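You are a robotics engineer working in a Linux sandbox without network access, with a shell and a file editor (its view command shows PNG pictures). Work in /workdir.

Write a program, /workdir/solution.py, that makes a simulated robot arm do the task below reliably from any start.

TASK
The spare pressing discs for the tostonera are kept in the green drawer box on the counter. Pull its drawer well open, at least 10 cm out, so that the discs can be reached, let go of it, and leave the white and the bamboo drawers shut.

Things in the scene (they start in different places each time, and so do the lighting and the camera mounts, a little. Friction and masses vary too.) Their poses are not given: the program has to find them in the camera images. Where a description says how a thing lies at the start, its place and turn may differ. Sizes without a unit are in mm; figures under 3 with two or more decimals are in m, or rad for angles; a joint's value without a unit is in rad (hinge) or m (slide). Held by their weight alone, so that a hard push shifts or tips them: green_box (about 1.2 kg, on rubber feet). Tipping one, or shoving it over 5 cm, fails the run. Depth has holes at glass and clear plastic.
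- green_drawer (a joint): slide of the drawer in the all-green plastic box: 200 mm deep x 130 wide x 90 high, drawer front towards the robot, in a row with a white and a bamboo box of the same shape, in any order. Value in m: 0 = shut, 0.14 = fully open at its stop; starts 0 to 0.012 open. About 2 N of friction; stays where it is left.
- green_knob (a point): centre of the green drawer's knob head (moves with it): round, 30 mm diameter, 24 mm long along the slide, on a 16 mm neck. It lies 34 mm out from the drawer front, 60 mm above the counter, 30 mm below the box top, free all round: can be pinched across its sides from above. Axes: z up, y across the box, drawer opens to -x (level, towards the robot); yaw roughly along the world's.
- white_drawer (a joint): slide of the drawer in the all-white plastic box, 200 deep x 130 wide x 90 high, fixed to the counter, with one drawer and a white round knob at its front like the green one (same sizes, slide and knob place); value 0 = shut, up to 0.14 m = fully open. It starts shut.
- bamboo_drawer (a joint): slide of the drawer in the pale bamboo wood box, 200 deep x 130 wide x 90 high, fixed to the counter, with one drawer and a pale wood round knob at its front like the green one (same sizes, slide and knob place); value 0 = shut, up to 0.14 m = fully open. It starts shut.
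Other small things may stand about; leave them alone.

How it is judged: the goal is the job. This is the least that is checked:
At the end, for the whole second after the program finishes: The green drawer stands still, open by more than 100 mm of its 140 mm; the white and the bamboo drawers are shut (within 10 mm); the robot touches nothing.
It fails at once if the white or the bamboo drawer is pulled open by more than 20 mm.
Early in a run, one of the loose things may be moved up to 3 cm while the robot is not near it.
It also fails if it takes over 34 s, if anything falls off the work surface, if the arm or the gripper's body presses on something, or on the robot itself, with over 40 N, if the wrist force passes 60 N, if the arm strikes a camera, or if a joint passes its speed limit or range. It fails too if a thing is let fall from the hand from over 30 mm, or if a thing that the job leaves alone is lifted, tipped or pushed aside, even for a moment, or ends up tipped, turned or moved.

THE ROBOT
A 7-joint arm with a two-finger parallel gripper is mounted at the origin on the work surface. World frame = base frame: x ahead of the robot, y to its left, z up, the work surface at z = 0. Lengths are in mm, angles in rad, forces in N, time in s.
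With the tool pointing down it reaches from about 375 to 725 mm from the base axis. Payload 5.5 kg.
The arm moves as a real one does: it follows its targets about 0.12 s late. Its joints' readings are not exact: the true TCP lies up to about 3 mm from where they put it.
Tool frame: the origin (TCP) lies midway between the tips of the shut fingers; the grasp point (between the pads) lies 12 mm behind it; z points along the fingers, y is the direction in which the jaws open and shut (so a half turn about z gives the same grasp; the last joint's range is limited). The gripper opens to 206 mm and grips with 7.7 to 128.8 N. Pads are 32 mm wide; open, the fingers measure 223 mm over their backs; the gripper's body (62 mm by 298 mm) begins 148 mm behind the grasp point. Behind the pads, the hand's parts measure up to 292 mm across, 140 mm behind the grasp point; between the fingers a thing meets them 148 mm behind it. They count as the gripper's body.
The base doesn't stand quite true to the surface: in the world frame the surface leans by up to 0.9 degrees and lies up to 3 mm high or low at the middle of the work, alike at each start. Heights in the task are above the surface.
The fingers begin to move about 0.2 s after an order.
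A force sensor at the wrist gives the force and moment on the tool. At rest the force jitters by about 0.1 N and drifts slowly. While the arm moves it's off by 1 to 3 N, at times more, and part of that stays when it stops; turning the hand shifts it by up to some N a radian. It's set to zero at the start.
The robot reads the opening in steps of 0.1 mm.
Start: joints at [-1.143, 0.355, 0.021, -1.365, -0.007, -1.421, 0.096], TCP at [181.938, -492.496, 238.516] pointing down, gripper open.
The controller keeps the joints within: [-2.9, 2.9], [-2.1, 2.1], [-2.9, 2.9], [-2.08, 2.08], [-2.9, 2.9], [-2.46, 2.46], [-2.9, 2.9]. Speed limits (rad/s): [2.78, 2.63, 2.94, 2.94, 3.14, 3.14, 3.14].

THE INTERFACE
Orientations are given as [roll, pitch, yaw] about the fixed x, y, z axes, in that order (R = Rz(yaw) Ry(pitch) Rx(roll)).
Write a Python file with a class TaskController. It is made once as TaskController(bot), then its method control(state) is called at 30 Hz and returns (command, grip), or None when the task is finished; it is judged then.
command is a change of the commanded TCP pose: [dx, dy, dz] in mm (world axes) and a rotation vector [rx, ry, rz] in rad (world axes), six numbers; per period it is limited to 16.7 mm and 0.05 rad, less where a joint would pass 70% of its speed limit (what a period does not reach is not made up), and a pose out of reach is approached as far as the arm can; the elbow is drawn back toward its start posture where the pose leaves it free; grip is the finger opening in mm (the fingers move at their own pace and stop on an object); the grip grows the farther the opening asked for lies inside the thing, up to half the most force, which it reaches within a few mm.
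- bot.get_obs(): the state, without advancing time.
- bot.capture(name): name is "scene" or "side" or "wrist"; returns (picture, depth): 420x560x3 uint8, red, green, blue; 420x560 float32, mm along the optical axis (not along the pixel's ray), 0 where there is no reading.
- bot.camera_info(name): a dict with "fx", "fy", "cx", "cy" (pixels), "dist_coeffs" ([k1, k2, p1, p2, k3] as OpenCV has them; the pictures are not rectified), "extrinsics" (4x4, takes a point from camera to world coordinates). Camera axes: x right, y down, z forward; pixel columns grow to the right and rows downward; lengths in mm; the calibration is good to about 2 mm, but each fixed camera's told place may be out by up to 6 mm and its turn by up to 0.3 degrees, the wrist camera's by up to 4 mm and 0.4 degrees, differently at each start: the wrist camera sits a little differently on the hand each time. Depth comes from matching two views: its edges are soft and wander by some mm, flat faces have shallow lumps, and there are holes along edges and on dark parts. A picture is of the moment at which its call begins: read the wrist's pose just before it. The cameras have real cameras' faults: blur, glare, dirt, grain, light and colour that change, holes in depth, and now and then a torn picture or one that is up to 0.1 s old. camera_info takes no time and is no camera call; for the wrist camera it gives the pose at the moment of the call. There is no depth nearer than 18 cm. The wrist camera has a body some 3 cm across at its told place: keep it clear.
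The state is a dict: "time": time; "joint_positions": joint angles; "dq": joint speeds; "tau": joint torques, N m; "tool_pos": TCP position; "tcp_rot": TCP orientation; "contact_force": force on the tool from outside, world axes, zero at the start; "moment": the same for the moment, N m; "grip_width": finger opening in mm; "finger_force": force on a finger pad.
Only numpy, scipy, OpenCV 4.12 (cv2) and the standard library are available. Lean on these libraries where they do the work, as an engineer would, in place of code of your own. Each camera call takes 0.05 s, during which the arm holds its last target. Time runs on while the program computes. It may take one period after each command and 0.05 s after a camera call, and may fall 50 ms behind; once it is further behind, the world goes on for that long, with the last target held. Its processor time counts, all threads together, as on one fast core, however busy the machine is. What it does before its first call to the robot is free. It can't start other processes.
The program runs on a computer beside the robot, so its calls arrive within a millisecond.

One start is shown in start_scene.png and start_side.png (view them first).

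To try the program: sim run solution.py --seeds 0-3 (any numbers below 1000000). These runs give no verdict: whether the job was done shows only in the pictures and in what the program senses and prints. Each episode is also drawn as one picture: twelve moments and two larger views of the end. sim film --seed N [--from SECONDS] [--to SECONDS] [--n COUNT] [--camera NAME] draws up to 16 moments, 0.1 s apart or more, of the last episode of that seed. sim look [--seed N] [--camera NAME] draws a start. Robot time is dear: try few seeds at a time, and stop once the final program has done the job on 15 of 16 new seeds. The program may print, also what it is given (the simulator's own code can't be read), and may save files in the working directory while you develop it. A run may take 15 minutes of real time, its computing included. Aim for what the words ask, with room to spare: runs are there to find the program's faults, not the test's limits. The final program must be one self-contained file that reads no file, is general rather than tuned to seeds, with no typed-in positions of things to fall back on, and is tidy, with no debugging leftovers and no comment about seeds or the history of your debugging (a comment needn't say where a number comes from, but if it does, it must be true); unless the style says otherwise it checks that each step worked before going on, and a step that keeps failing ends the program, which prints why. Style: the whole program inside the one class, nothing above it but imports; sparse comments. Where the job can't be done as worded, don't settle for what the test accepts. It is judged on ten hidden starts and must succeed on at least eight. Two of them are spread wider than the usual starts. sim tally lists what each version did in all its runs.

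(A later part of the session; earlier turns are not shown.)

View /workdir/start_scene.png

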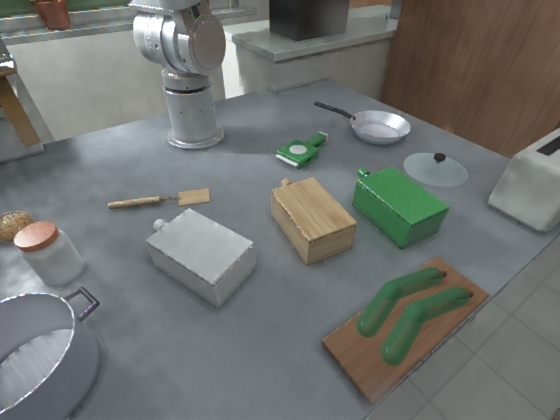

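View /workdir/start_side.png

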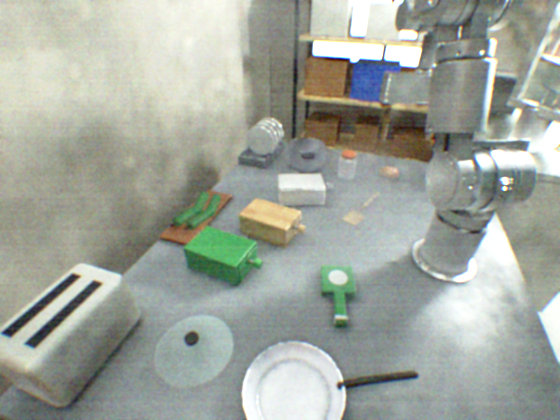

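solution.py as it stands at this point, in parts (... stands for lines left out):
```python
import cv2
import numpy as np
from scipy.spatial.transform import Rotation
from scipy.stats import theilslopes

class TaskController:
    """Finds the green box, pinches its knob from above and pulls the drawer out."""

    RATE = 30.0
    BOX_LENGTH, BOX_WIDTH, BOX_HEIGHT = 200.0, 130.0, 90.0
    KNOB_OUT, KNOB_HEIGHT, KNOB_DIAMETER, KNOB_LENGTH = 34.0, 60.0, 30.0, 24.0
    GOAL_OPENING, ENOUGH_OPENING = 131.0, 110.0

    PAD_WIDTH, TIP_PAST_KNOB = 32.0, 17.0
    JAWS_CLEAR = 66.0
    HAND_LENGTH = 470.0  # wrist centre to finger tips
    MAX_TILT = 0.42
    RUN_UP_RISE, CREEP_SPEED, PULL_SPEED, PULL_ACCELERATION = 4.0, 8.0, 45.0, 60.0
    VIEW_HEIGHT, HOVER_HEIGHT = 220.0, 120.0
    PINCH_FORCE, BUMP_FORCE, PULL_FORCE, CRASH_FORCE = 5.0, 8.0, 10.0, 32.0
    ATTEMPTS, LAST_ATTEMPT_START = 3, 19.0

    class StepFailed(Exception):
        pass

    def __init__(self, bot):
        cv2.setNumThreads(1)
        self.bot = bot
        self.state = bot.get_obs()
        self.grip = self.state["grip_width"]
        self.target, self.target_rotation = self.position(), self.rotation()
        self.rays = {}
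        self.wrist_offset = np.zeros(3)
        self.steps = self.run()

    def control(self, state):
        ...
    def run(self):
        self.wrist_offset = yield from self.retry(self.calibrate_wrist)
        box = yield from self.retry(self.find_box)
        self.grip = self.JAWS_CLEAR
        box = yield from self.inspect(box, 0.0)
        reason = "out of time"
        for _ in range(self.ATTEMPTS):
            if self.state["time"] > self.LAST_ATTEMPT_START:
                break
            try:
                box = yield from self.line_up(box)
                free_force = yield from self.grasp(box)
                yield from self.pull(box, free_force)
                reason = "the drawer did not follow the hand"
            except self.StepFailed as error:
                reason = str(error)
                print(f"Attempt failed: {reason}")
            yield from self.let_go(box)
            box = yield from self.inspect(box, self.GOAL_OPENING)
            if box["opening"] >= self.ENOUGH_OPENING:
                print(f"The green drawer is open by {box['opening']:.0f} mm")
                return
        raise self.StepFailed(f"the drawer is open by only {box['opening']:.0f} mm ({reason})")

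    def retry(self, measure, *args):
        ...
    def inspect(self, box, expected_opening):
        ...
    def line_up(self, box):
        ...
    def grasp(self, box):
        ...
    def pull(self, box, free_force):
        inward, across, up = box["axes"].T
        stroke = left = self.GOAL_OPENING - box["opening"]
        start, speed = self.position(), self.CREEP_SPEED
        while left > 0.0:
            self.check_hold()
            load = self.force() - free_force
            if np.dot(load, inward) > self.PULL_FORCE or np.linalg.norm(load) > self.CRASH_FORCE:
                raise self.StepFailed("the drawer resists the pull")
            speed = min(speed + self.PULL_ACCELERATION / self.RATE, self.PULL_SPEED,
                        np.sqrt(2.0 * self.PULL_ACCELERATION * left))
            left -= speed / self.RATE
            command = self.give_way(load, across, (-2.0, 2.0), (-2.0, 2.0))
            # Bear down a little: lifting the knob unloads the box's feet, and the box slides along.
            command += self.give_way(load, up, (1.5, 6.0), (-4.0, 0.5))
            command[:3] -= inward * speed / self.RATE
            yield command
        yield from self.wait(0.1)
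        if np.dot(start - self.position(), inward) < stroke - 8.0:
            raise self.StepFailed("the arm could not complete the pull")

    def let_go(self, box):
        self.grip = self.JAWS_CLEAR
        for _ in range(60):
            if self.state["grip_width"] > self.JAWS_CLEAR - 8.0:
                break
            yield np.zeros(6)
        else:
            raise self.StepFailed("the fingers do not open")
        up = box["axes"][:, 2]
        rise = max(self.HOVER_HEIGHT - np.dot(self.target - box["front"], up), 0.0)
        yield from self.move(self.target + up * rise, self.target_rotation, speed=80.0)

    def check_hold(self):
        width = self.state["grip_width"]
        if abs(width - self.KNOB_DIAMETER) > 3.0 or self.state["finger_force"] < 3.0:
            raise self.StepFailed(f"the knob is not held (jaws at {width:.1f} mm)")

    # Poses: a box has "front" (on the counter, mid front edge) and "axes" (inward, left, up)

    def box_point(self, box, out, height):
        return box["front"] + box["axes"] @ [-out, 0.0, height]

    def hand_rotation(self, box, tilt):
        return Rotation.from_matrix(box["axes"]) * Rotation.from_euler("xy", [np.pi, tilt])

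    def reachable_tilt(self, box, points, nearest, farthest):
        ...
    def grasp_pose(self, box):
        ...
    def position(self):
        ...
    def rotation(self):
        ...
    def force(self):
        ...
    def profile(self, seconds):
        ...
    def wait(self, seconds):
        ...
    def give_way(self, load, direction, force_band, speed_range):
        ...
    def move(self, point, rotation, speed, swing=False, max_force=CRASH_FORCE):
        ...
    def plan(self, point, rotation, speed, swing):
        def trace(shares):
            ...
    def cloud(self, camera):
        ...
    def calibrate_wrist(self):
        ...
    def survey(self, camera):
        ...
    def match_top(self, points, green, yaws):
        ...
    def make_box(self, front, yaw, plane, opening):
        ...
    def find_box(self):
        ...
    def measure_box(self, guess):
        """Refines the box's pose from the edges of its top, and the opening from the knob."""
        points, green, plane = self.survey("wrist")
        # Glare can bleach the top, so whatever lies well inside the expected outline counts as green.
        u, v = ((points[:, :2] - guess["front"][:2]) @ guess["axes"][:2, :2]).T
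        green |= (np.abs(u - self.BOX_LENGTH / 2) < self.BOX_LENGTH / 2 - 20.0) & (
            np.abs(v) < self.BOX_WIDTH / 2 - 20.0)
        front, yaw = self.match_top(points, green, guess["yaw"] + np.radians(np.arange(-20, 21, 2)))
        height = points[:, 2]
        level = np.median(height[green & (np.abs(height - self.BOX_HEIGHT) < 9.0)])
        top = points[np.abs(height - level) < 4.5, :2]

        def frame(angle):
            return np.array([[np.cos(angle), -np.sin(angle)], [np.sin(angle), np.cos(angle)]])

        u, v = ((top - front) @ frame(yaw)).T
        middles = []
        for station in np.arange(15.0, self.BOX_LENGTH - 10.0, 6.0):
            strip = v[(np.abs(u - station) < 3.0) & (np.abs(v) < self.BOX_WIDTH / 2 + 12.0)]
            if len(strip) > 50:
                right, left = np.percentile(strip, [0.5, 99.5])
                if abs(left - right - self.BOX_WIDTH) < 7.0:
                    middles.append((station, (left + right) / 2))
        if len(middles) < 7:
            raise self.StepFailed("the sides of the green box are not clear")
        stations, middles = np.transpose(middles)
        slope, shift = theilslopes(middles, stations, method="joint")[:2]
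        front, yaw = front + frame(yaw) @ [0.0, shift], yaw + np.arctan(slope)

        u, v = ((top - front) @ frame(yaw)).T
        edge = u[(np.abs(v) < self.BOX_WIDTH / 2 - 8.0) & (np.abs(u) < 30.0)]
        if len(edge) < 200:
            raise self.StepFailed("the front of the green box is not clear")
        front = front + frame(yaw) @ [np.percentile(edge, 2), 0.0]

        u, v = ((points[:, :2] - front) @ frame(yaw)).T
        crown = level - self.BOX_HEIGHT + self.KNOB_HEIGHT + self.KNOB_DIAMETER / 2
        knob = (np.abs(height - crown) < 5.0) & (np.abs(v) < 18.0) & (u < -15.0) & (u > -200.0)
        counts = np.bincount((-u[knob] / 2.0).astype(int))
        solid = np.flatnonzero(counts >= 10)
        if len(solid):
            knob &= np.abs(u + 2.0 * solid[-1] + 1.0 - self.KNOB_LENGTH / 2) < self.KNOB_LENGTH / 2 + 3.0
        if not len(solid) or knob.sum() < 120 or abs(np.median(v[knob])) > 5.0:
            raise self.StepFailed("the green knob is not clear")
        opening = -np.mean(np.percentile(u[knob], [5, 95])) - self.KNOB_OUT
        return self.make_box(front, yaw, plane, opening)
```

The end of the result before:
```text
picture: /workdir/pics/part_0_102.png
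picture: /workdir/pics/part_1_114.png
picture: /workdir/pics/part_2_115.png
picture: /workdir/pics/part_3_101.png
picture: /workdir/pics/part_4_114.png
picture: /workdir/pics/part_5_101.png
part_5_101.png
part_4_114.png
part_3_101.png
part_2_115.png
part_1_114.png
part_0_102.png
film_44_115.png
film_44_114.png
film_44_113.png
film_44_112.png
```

```bash
cd /workdir; python -c "
import cv2,numpy as np
I=[cv2.imread('pics/'+n) for n in ('part_0_102.png','part_1_114.png','part_2_115.png','part_3_101.png')];print(I[0].shape)
cv2.imwrite('m.png',np.vstack(I) if I[0].shape[0]<500 else np.vstack([np.hstack(I[:2]),np.hstack(I[2:])]))"
```

View /workdir/m.png

View /workdir/pics/part_4_114.png

View /workdir/pics/part_5_101.png

```text
(900, 1200, 3)
```

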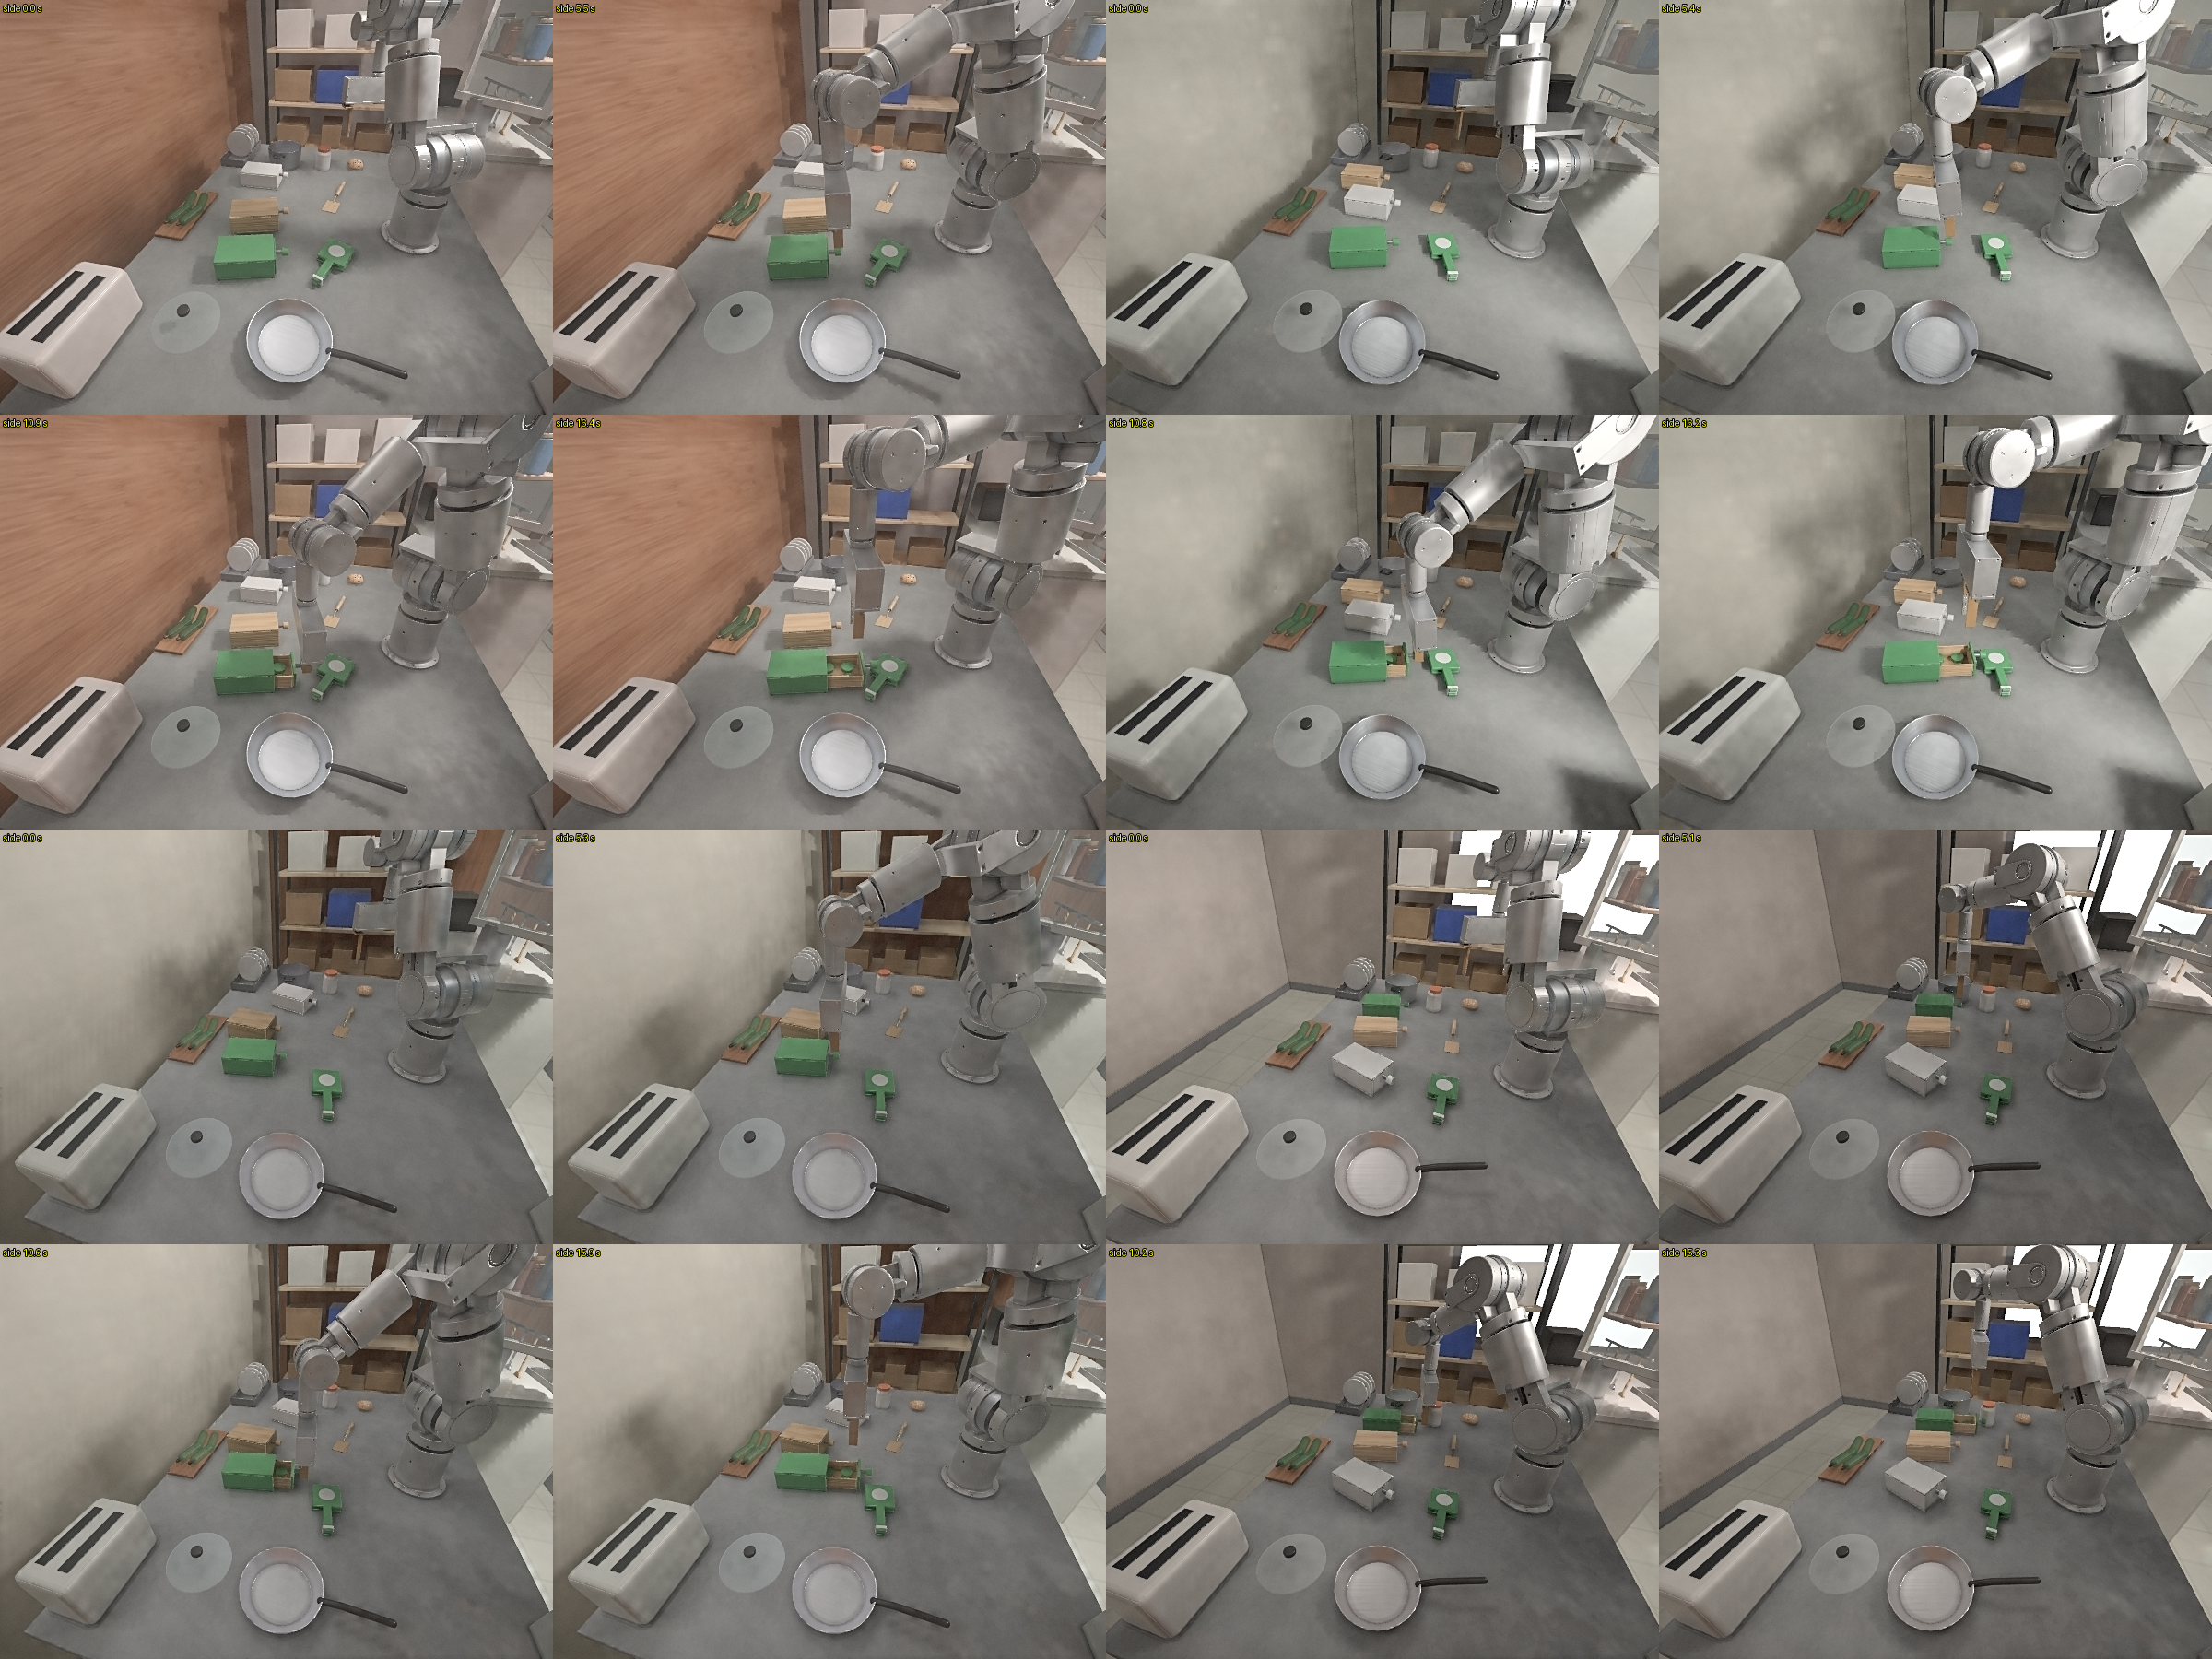

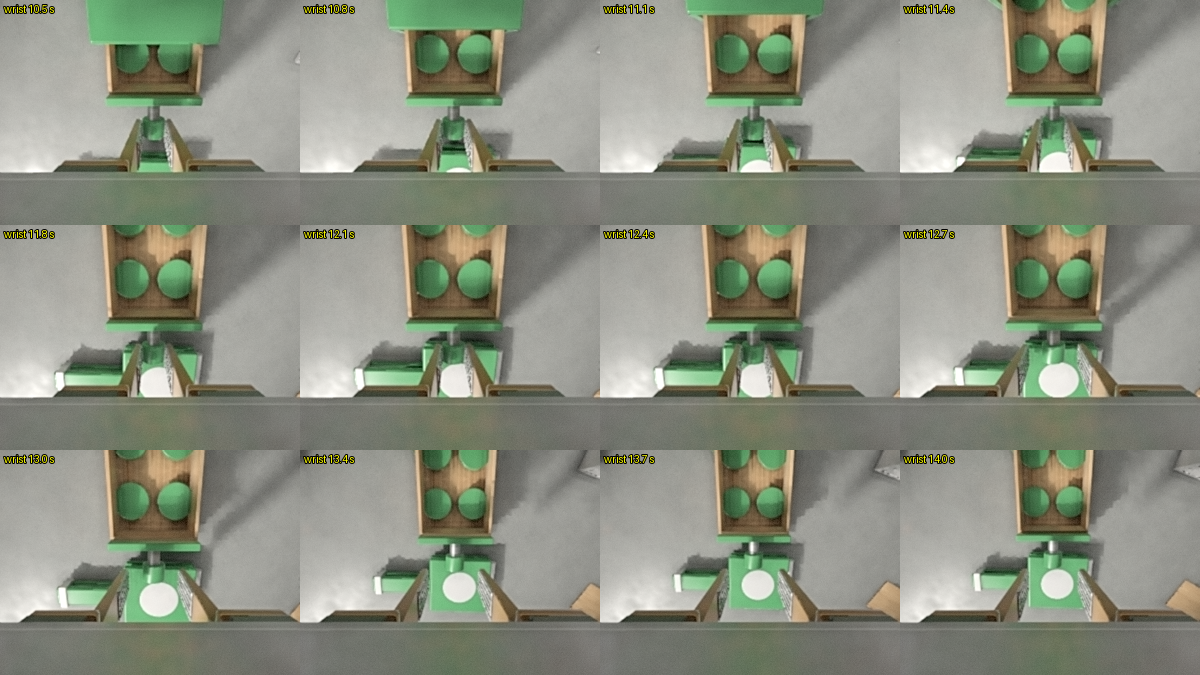

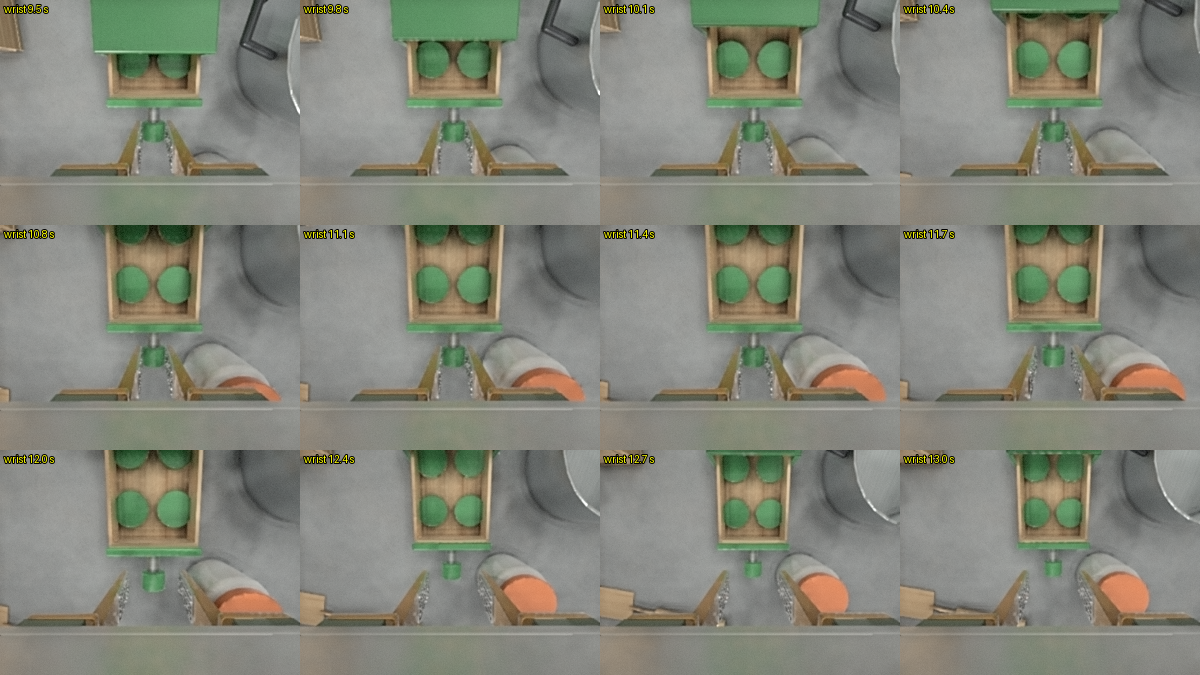

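```bash
cd /workdir; python - <<'E'
s=open('solution.py').read()
def rep(a,b):
    global s
    assert s.count(a)==1,a
    s=s.replace(a,b)
def between(a,b,new):
    global s
    i=s.index(a);j=s.index(b,i);s=s[:i]+new+s[j:]
rep("GOAL_OPENING, ENOUGH_OPENING = 131.0, 110.0","WIDE_OPENING, LEAST_OPENING = 131.0, 107.0")
rep("32.0, 17.0","32.0, 15.0")
rep("JAWS_CLEAR = 66.0","JAWS_VIEW, JAWS_CLEAR = 66.0, 42.0")
rep("VIEW_HEIGHT, HOVER_HEIGHT = 220.0, 120.0","VIEW_HEIGHT, RETREAT_HEIGHT, HOVER_HEIGHT = 220.0, 150.0, 120.0")
rep('''        self.rays = {}
''','''        self.goal = self.WIDE_OPENING
        self.rays = {}
''')
rep('''        self.grip = self.JAWS_CLEAR
        box = yield from self.inspect(box, 0.0)
''','''        box = yield from self.inspect(box, 0.0)
        room = yield from self.retry(self.measure_room, box)
        self.goal = np.clip(room - 10.0, self.LEAST_OPENING, self.WIDE_OPENING)
        yield from self.set_jaws(self.JAWS_VIEW)
''')
rep('''>= self.ENOUGH_OPENING:''','''>= max(self.goal - 15.0, self.LEAST_OPENING - 3.0):''')
s=s.replace("self.GOAL_OPENING","self.goal")
between("    def let_go","    def check_hold",'''    def let_go(self, box):
        yield from self.set_jaws(self.JAWS_CLEAR)
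        up = box["axes"][:, 2]
        rise = max(self.RETREAT_HEIGHT - np.dot(self.target - box["front"], up), 0.0)
        yield from self.move(self.target + up * rise, self.target_rotation, speed=90.0)
        self.grip = self.JAWS_VIEW

    def set_jaws(self, width):
        self.grip = width
        for _ in range(60):
            if abs(self.state["grip_width"] - width) < 3.0:
                return
            yield np.zeros(6)
        raise self.StepFailed(f"the jaws do not reach {width:.0f} mm")

''')
rep('''    def box_point(self''','''    def box_plan(self, box, points):
        return ((points[:, :2] - box["front"][:2]) @ box["axes"][:2, :2]).T

    def box_point(self''')
rep('''((points[:, :2] - guess["front"][:2]) @ guess["axes"][:2, :2]).T''','''self.box_plan(guess, points)''')
s+='''
    def measure_room(self, box):
        """The opening at which the drawer's front or the fingers would meet something."""
        points, _, _ = self.survey("wrist")
        u, v = self.box_plan(box, points)
        height = points[:, 2]
        ahead = (u < -95.0) & (height < self.RETREAT_HEIGHT)
        before_drawer = ahead & (np.abs(v) < self.BOX_WIDTH / 2 - 5.0) & (height > 7.0)
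        before_fingers = ahead & (np.abs(v) < 36.0) & (height > self.KNOB_HEIGHT - self.TIP_PAST_KNOB - 3.0)
        finger_lead = self.KNOB_OUT + self.PAD_WIDTH / 2 + 7.0
        gaps = np.sort(np.concatenate([-u[before_drawer], -u[before_fingers] - finger_lead]))
        room = gaps[30] if len(gaps) > 30 else np.inf  # a few stray points are noise
        if room < 100.0:
            raise self.StepFailed(f"something would stop the drawer at {room:.0f} mm")
        return room
'''
open('solution.py','w').write(s)
d=open('dbg_tail.py').read()
d+='''    def measure_room(s,b):
        r=super().measure_room(b); p,_,_=s.survey('wrist'); u,v=s.box_plan(b,p); m=(u<-95)&(abs(v)<60)
        print('room %.0f'%r,'heights',np.percentile(p[m,2],[50,90,99,99.9]),'seen to',u[m].min().round()); return r
'''
open('dbg_tail.py','w').write(d)
E
cat solution.py dbg_tail.py > dbg.py; sim run dbg.py --seeds 101,102,114,115
```

```text
seed 101: ran (16.36 s, 0.69 s of it while the program computed)
  peaks (forces smoothed over 0.04 s; joint_speed as a share of its limit): {'wrist_N': 7.61, 'joint_speed': 0.47}
  printed:
    coarse [ 594.7 -368.1    2.9] 12.0 off [-1.6  1.9  0. ]
    t 3.5 [ 589.5 -372.7    2.9] yaw 11.6 open 1.4 tilt -0.00
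    room 169 heights [-0.3  1.3 64.7 81.4] seen to -223.0
    t 5.7 [ 589.8 -372.4    3.6] yaw 11.7 open 1.3 tilt 0.00
    grasp err [-8.6  0.1  4.6]
    t 14.9 [ 587.5 -371.8    3.2] yaw 11.6 open 130.9 tilt -0.00
    The green drawer is open by 131 mm
    grasp t 5.9 Fmin [-0.5 -3.2 -1.3] Fmax [3.  0.4 1.5] end [ 2.4 -1.  -0.2] w 29.8 ff 6.0
    pull t 8.9 Fmin [ 1.7 -4.3 -2.4] Fmax [3.4 3.5 6.7] end [2.8 2.3 1.5] w 29.7 ff 11.2
    let_go t 12.5 Fmin [-0.6 -1.4 -1.7] Fmax [2.9 2.9 1.7] end [ 0.5 -0.1 -0.2] w 42.0 ff 0.0
    file 21 |q|max [1.14, 0.77, 0.41, 1.49, 0.24, 1.59, 0.87] q4 least -0.91
seed 102: ran (17.51 s, 0.71 s of it while the program computed)
  peaks (forces smoothed over 0.04 s; joint_speed as a share of its limit): {'wrist_N': 7.47, 'joint_speed': 0.43}
  printed:
    coarse [495.9 266.6   4.4] 15.0 off [2.1 1.2 0. ]
    t 4.7 [501.5 264.1   0.4] yaw 15.6 open 5.5 tilt 0.02
    room 155 heights [ 0.1 32.9 34.8 35.5] seen to -197.0
    t 7.0 [500.9 264.3   0.1] yaw 16.1 open 5.4 tilt 0.04
    grasp err [-9.1 -0.9  4.5]
    t 16.1 [502.9 263.7   0.6] yaw 16.1 open 132.2 tilt 0.03
    The green drawer is open by 132 mm
    grasp t 7.1 Fmin [-0.3 -0.8 -1.5] Fmax [1.8 0.6 0.9] end [ 0.5 -0.8 -1.3] w 29.8 ff 5.4
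    pull t 10.2 Fmin [ 1.7 -4.  -1.9] Fmax [3.3 1.9 5.2] end [1.7 1.9 2.2] w 29.7 ff 10.8
    let_go t 13.6 Fmin [-0.6 -0.7 -2.3] Fmax [2.1 2.3 1.6] end [-0.  -0.2 -0.3] w 42.0 ff 0.0
    file 19 |q|max [1.14, 0.54, 0.44, 1.97, 0.12, 1.42, 0.45] q4 least -1.37
seed 114: ran (17.39 s, 0.76 s of it while the program computed)
  peaks (forces smoothed over 0.04 s; joint_speed as a share of its limit): {'wrist_N': 6.75, 'joint_speed': 0.31}
  printed:
    coarse [487.4 221.8   9.7] 18.0 off [-0.2  1.   0. ]
    t 4.4 [491.7 214.2   3.9] yaw 19.2 open 2.9 tilt 0.10
    room 169 heights [ 0.7 34.1 35.7 36.5] seen to -210.0
    t 6.8 [491.8 214.3   3. ] yaw 19.6 open 3.0 tilt 0.10
    grasp err [-8.9 -0.4  4.7]
    t 15.9 [491.9 213.4   3.9] yaw 19.7 open 131.4 tilt 0.10
    The green drawer is open by 131 mm
    grasp t 6.9 Fmin [-0.6 -0.8 -1. ] Fmax [1.8 1.7 1.4] end [ 1.5  0.7 -0.5] w 29.8 ff 5.2
    pull t 10.0 Fmin [ 1.6  0.7 -0.2] Fmax [3.  2.7 6. ] end [1.9 1.4 2.7] w 29.7 ff 10.6
    let_go t 13.5 Fmin [-0.8 -0.8 -1.8] Fmax [2.2 1.8 3. ] end [ 0.4 -0.4  0.5] w 42.0 ff 0.0
    file 20 |q|max [1.14, 0.54, 0.43, 1.99, 0.09, 1.42, 0.31] q4 least -1.37
seed 115: ran (16.97 s, 0.67 s of it while the program computed)
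  peaks (forces smoothed over 0.04 s; joint_speed as a share of its limit): {'wrist_N': 7.92, 'joint_speed': 0.48}
  printed:
    coarse [558.7 146.9  -1.8] 9.0 off [2.7 0.9 0. ]
    t 4.2 [561.9 148.1  -0.6] yaw 9.3 open 1.4 tilt -0.00
    room 156 heights [ 0.2 12.5 34.4 35.4] seen to -203.0
    t 6.4 [562.4 148.5  -0.8] yaw 9.5 open 3.4 tilt -0.00
    grasp err [-8.6 -0.1  4.5]
    t 15.5 [561.9 148.   -0.3] yaw 9.2 open 131.1 tilt -0.00
    The green drawer is open by 131 mm
    grasp t 6.5 Fmin [-0.9 -0.5 -2.5] Fmax [2.  2.4 1.6] end [ 2.   1.7 -2.5] w 29.8 ff 5.3
    pull t 9.6 Fmin [ 1.5  0.6 -2. ] Fmax [2.6 3.6 6.9] end [1.7 1.4 2.4] w 29.7 ff 11.0
    let_go t 13.1 Fmin [-1.  -0.6 -2. ] Fmax [2.1 2.  2.6] end [0.  0.8 0.2] w 42.0 ff 0.0
    file 22 |q|max [1.14, 0.55, 0.4, 1.99, 0.13, 1.42, 0.32] q4 least -1.37
seed 101 drawn, picture: /workdir/pics/film_48_101.png
seed 102 drawn, picture: /workdir/pics/film_48_102.png
seed 114 drawn, picture: /workdir/pics/film_48_114.png
seed 115 drawn, picture: /workdir/pics/film_48_115.png
4 run
```

```bash
cd /workdir; sed -i 's/= 3, 19.0/= 3, 20.0/' solution.py; sim run solution.py --seeds 200-207 | grep -v drawn
```

```text
seed 200: ran (16.27 s, 0.76 s of it while the program computed)
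  peaks (forces smoothed over 0.04 s; joint_speed as a share of its limit): {'wrist_N': 7.91, 'joint_speed': 0.47}
  printed:
    The green drawer is open by 133 mm
seed 201: ran (17.7 s, 0.78 s of it while the program computed)
  peaks (forces smoothed over 0.04 s; joint_speed as a share of its limit): {'wrist_N': 7.43, 'joint_speed': 0.47}
  printed:
    The green drawer is open by 133 mm
seed 202: ran (17.22 s, 0.83 s of it while the program computed)
  peaks (forces smoothed over 0.04 s; joint_speed as a share of its limit): {'wrist_N': 7.46, 'joint_speed': 0.43}
  printed:
    The green drawer is open by 133 mm
seed 203: ran (18.05 s, 0.77 s of it while the program computed)
  peaks (forces smoothed over 0.04 s; joint_speed as a share of its limit): {'wrist_N': 7.3, 'joint_speed': 0.37}
  printed:
    The green drawer is open by 133 mm
seed 204: ran (17.41 s, 0.69 s of it while the program computed)
  peaks (forces smoothed over 0.04 s; joint_speed as a share of its limit): {'wrist_N': 7.75, 'joint_speed': 0.48}
  printed:
    The green drawer is open by 131 mm
seed 205: ran (15.56 s, 0.68 s of it while the program computed)
  peaks (forces smoothed over 0.04 s; joint_speed as a share of its limit): {'wrist_N': 8.04, 'joint_speed': 0.51}
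  printed:
    The green drawer is open by 132 mm
seed 206: ran (17.75 s, 0.77 s of it while the program computed)
  peaks (forces smoothed over 0.04 s; joint_speed as a share of its limit): {'wrist_N': 7.55, 'joint_speed': 0.49}
  printed:
    The green drawer is open by 131 mm
seed 207: ran (15.85 s, 0.77 s of it while the program computed)
  peaks (forces smoothed over 0.04 s; joint_speed as a share of its limit): {'wrist_N': 7.88, 'joint_speed': 0.46}
  printed:
    The green drawer is open by 135 mm
8 run
```

```bash
cd /workdir; sim run solution.py --seeds 208-215 | grep -v drawn; python - <<'E'
import cv2,glob,numpy as np
for k,rng in enumerate((range(200,208),range(208,216))):
    T=[]
    for s in rng:
        im=cv2.imread(glob.glob(f'pics/film_*_{s}.png')[0])
        t=np.hstack([np.vstack([im[:225,:300],im[450:675,900:]]),im[675:1125,:600]]);T.append(t)
    cv2.imwrite(f'e{k}.png',np.vstack([np.hstack(T[i:i+2]) for i in range(0,8,2)]))
E
sim tally
```

View /workdir/e0.png

View /workdir/e1.png

```text
seed 208: ran (17.76 s, 0.78 s of it while the program computed)
  peaks (forces smoothed over 0.04 s; joint_speed as a share of its limit): {'wrist_N': 8.01, 'joint_speed': 0.53}
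  printed:
    The green drawer is open by 131 mm
seed 209: ran (16.22 s, 0.81 s of it while the program computed)
  peaks (forces smoothed over 0.04 s; joint_speed as a share of its limit): {'wrist_N': 7.53, 'joint_speed': 0.37}
  printed:
    The green drawer is open by 135 mm
seed 210: ran (17.27 s, 0.79 s of it while the program computed)
  peaks (forces smoothed over 0.04 s; joint_speed as a share of its limit): {'wrist_N': 7.62, 'joint_speed': 0.47}
  printed:
    The green drawer is open by 133 mm
seed 211: ran (16.72 s, 0.8 s of it while the program computed)
  peaks (forces smoothed over 0.04 s; joint_speed as a share of its limit): {'wrist_N': 7.98, 'joint_speed': 0.49}
  printed:
    The green drawer is open by 132 mm
seed 212: ran (17.45 s, 0.87 s of it while the program computed)
  peaks (forces smoothed over 0.04 s; joint_speed as a share of its limit): {'wrist_N': 7.5, 'joint_speed': 0.43}
  printed:
    The green drawer is open by 133 mm
seed 213: ran (15.42 s, 0.71 s of it while the program computed)
  peaks (forces smoothed over 0.04 s; joint_speed as a share of its limit): {'wrist_N': 7.0, 'joint_speed': 0.24}
  printed:
    The green drawer is open by 131 mm
seed 214: ran (16.03 s, 0.75 s of it while the program computed)
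  peaks (forces smoothed over 0.04 s; joint_speed as a share of its limit): {'wrist_N': 7.53, 'joint_speed': 0.39}
  printed:
    The green drawer is open by 133 mm
seed 215: ran (15.89 s, 0.78 s of it while the program computed)
  peaks (forces smoothed over 0.04 s; joint_speed as a share of its limit): {'wrist_N': 7.79, 'joint_speed': 0.47}
  printed:
    The green drawer is open by 133 mm
8 run
version 1, probe.py: 8 runs, on seeds 0-7; peak wrist force 0 N, highest fall 0 mm, largest shift of a thing to be left alone 0 mm
version 2, probe2.py: 1 runs, on seeds 2; peak wrist force 2 N, highest fall 0 mm, largest shift of a thing to be left alone 0 mm
version 3, dbg.py: 4 runs, on seeds 0-3; peak wrist force 22 N, highest fall 0 mm, largest shift of a thing to be left alone 0 mm
version 4, dbg.py: 5 runs, on seeds 0-4; peak wrist force 25 N, highest fall 0 mm, largest shift of a thing to be left alone 0 mm
version 5, dbg.py: 4 runs, on seeds 1,4-6; peak wrist force 17 N, highest fall 0 mm, largest shift of a thing to be left alone 0 mm
version 6, dbg.py: 4 runs, on seeds 1-2,5,7; peak wrist force 8 N, highest fall 0 mm, largest shift of a thing to be left alone 0 mm
version 7, s1.py: 1 runs, on seeds 2; peak wrist force 8 N, highest fall 0 mm, largest shift of a thing to be left alone 0 mm
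version 8, s2.py: 1 runs, on seeds 3; peak wrist force 7 N, highest fall 0 mm, largest shift of a thing to be left alone 0 mm
version 9, solution.py: 16 runs, on seeds 100-115; peak wrist force 8 N, highest fall 0 mm, largest shift of a thing to be left alone 0 mm
version 10, dbg.py: 4 runs, on seeds 101-102,114-115; peak wrist force 8 N, highest fall 0 mm, largest shift of a thing to be left alone 0 mm
version 11, solution.py as it stands: 16 runs, on seeds 200-215; peak wrist force 8 N, highest fall 0 mm, largest shift of a thing to be left alone 0 mm
```

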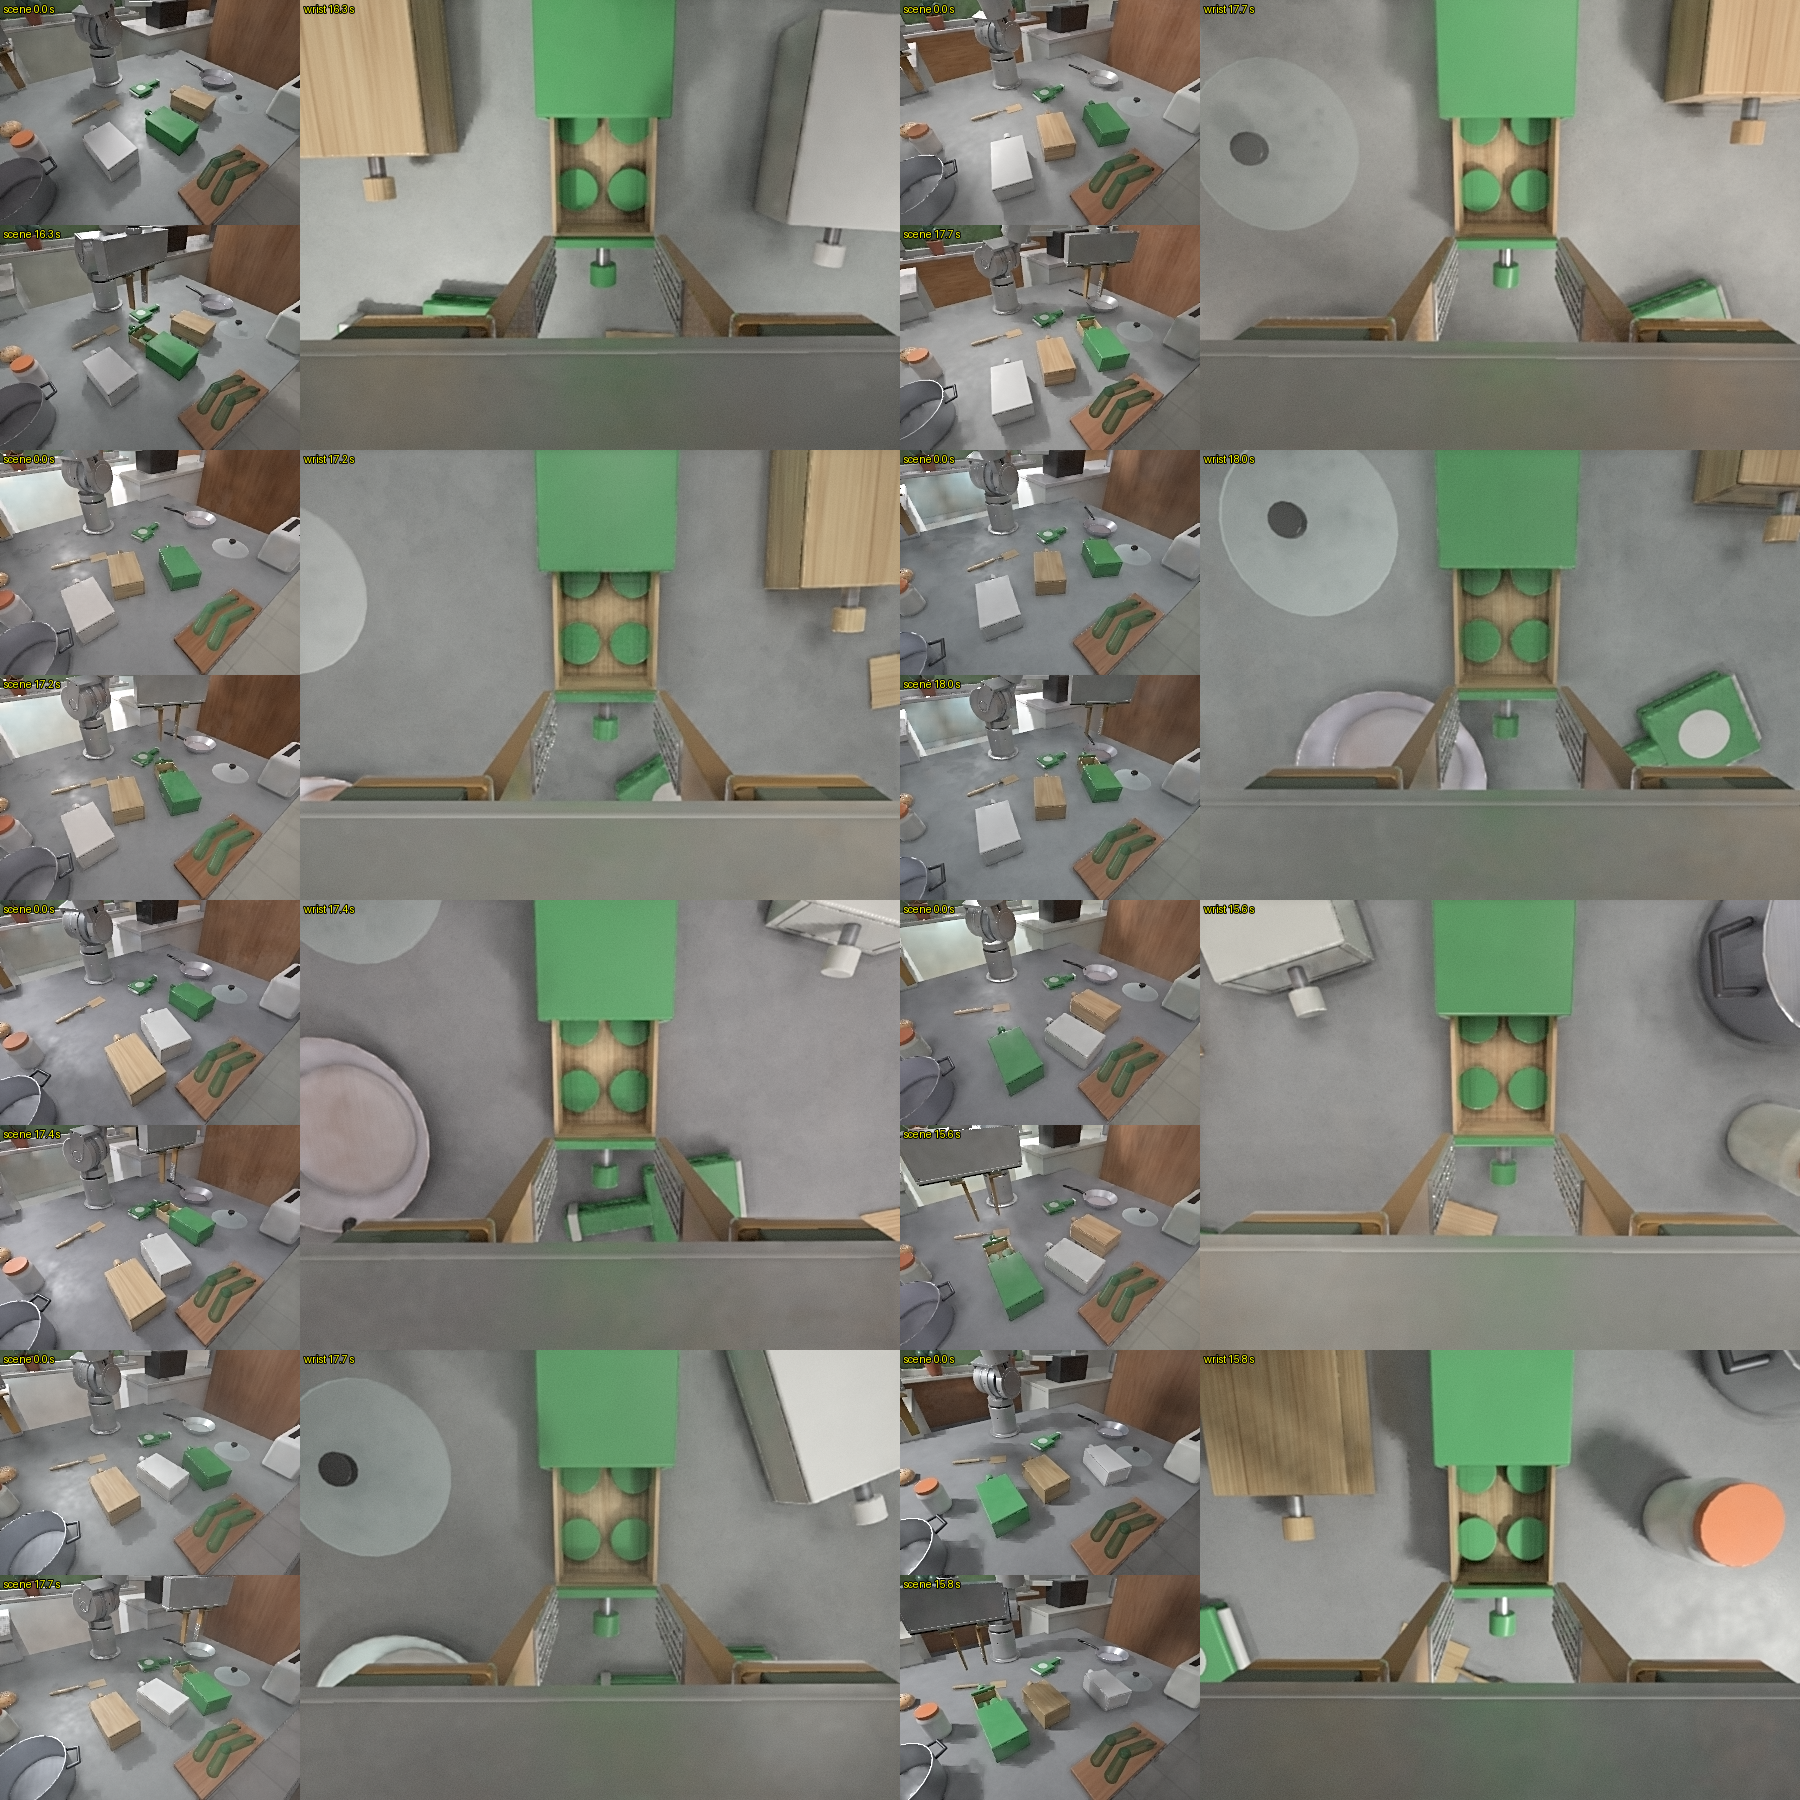

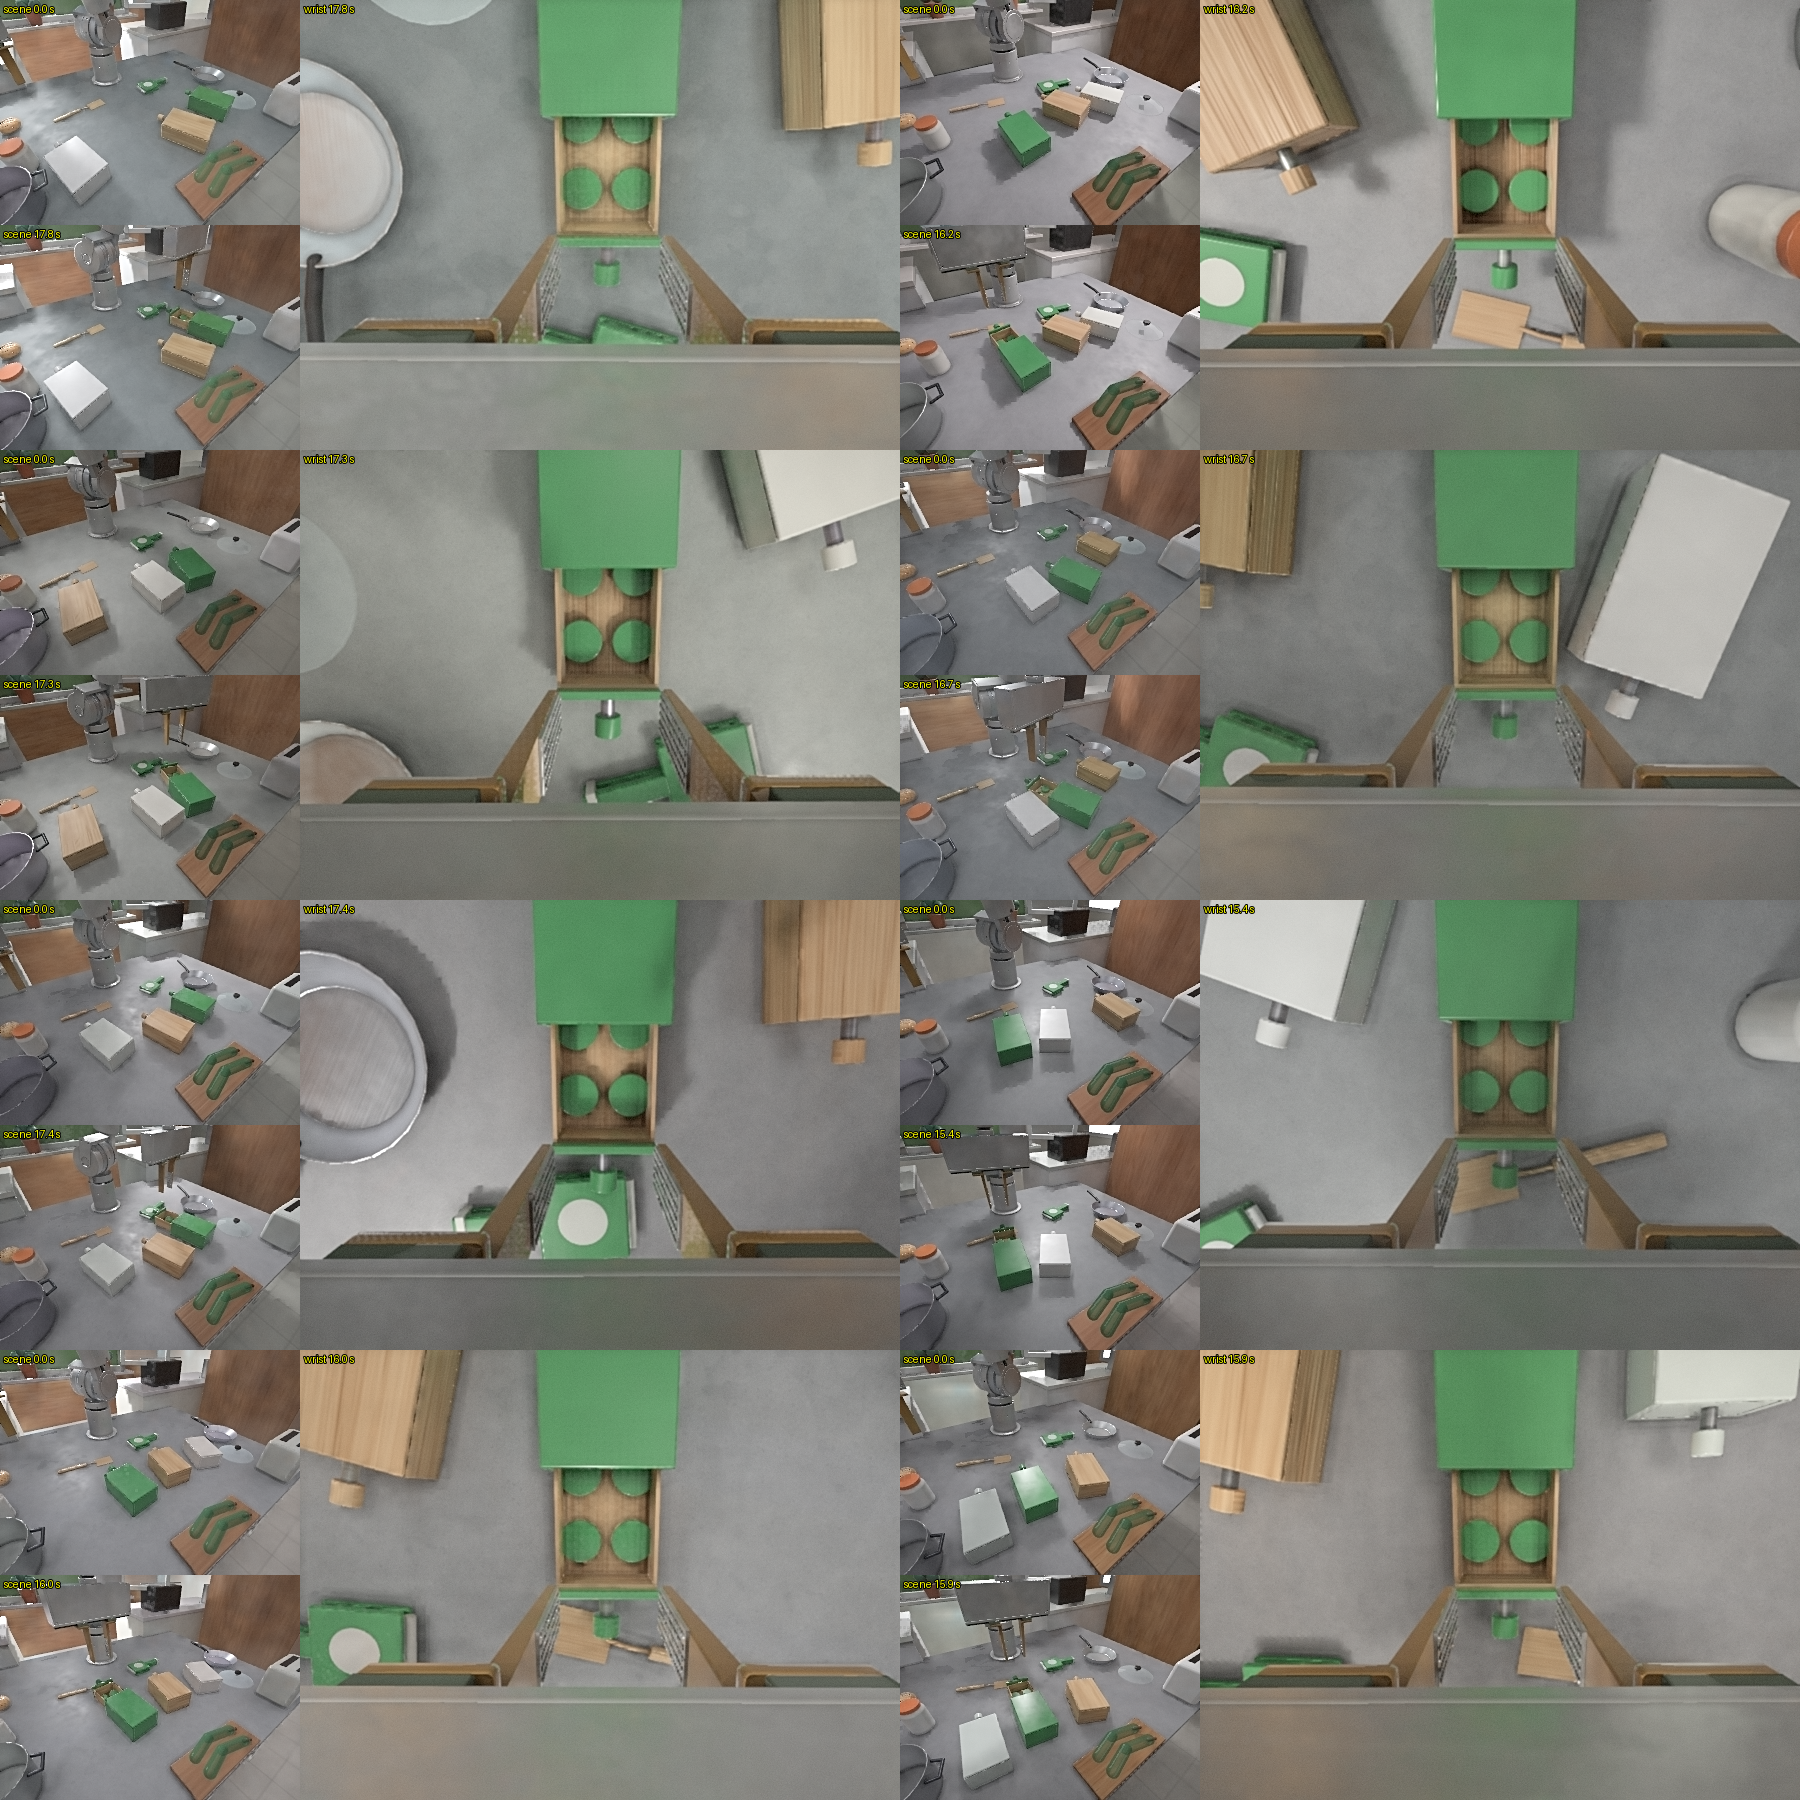

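```bash
cd /workdir; rm -rf probe.py probe2.py viz.py pads.py kin.py off.py tr.py clr.py dbg.py dbg_tail.py s1.py s2.py k.pkl m.png w.png e0.png e1.png data runs __pycache__; ls; sim tally | tail -1; grep -n "#\|print" solution.py
```

```text
pics
solution.py
start_scene.png
start_side.png
version 11, solution.py as it stands: 16 runs, on seeds 200-215; peak wrist force 8 N, highest fall 0 mm, largest shift of a thing to be left alone 0 mm
17:    HAND_LENGTH = 470.0  # wrist centre to finger tips
45:            print(f"Giving up: {error}")
51:    # Sequence
71:                print(f"Attempt failed: {reason}")
75:                print(f"The green drawer is open by {box['opening']:.0f} mm")
101:            if box["opening"] > 25.0:  # the box itself is then out of view
118:        # The hand sags as the shoulder reverses, so get it rising and moving out before the jaws close.
145:            # Bear down a little: lifting the knob unloads the box's feet, and the box slides along.
173:    # Poses: a box has "front" (on the counter, mid front edge) and "axes" (inward, left, up)
197:        # Fingers that lean over the box are set further out, to clear its top edge.
202:    # Motion
237:            # The controller drops what it cannot reach, so start again from where the arm is.
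256:    # Vision
347:        # Glare can bleach the top, so whatever lies well inside the expected outline counts as green.
401:        room = gaps[30] if len(gaps) > 30 else np.inf  # a few stray points are noise
```

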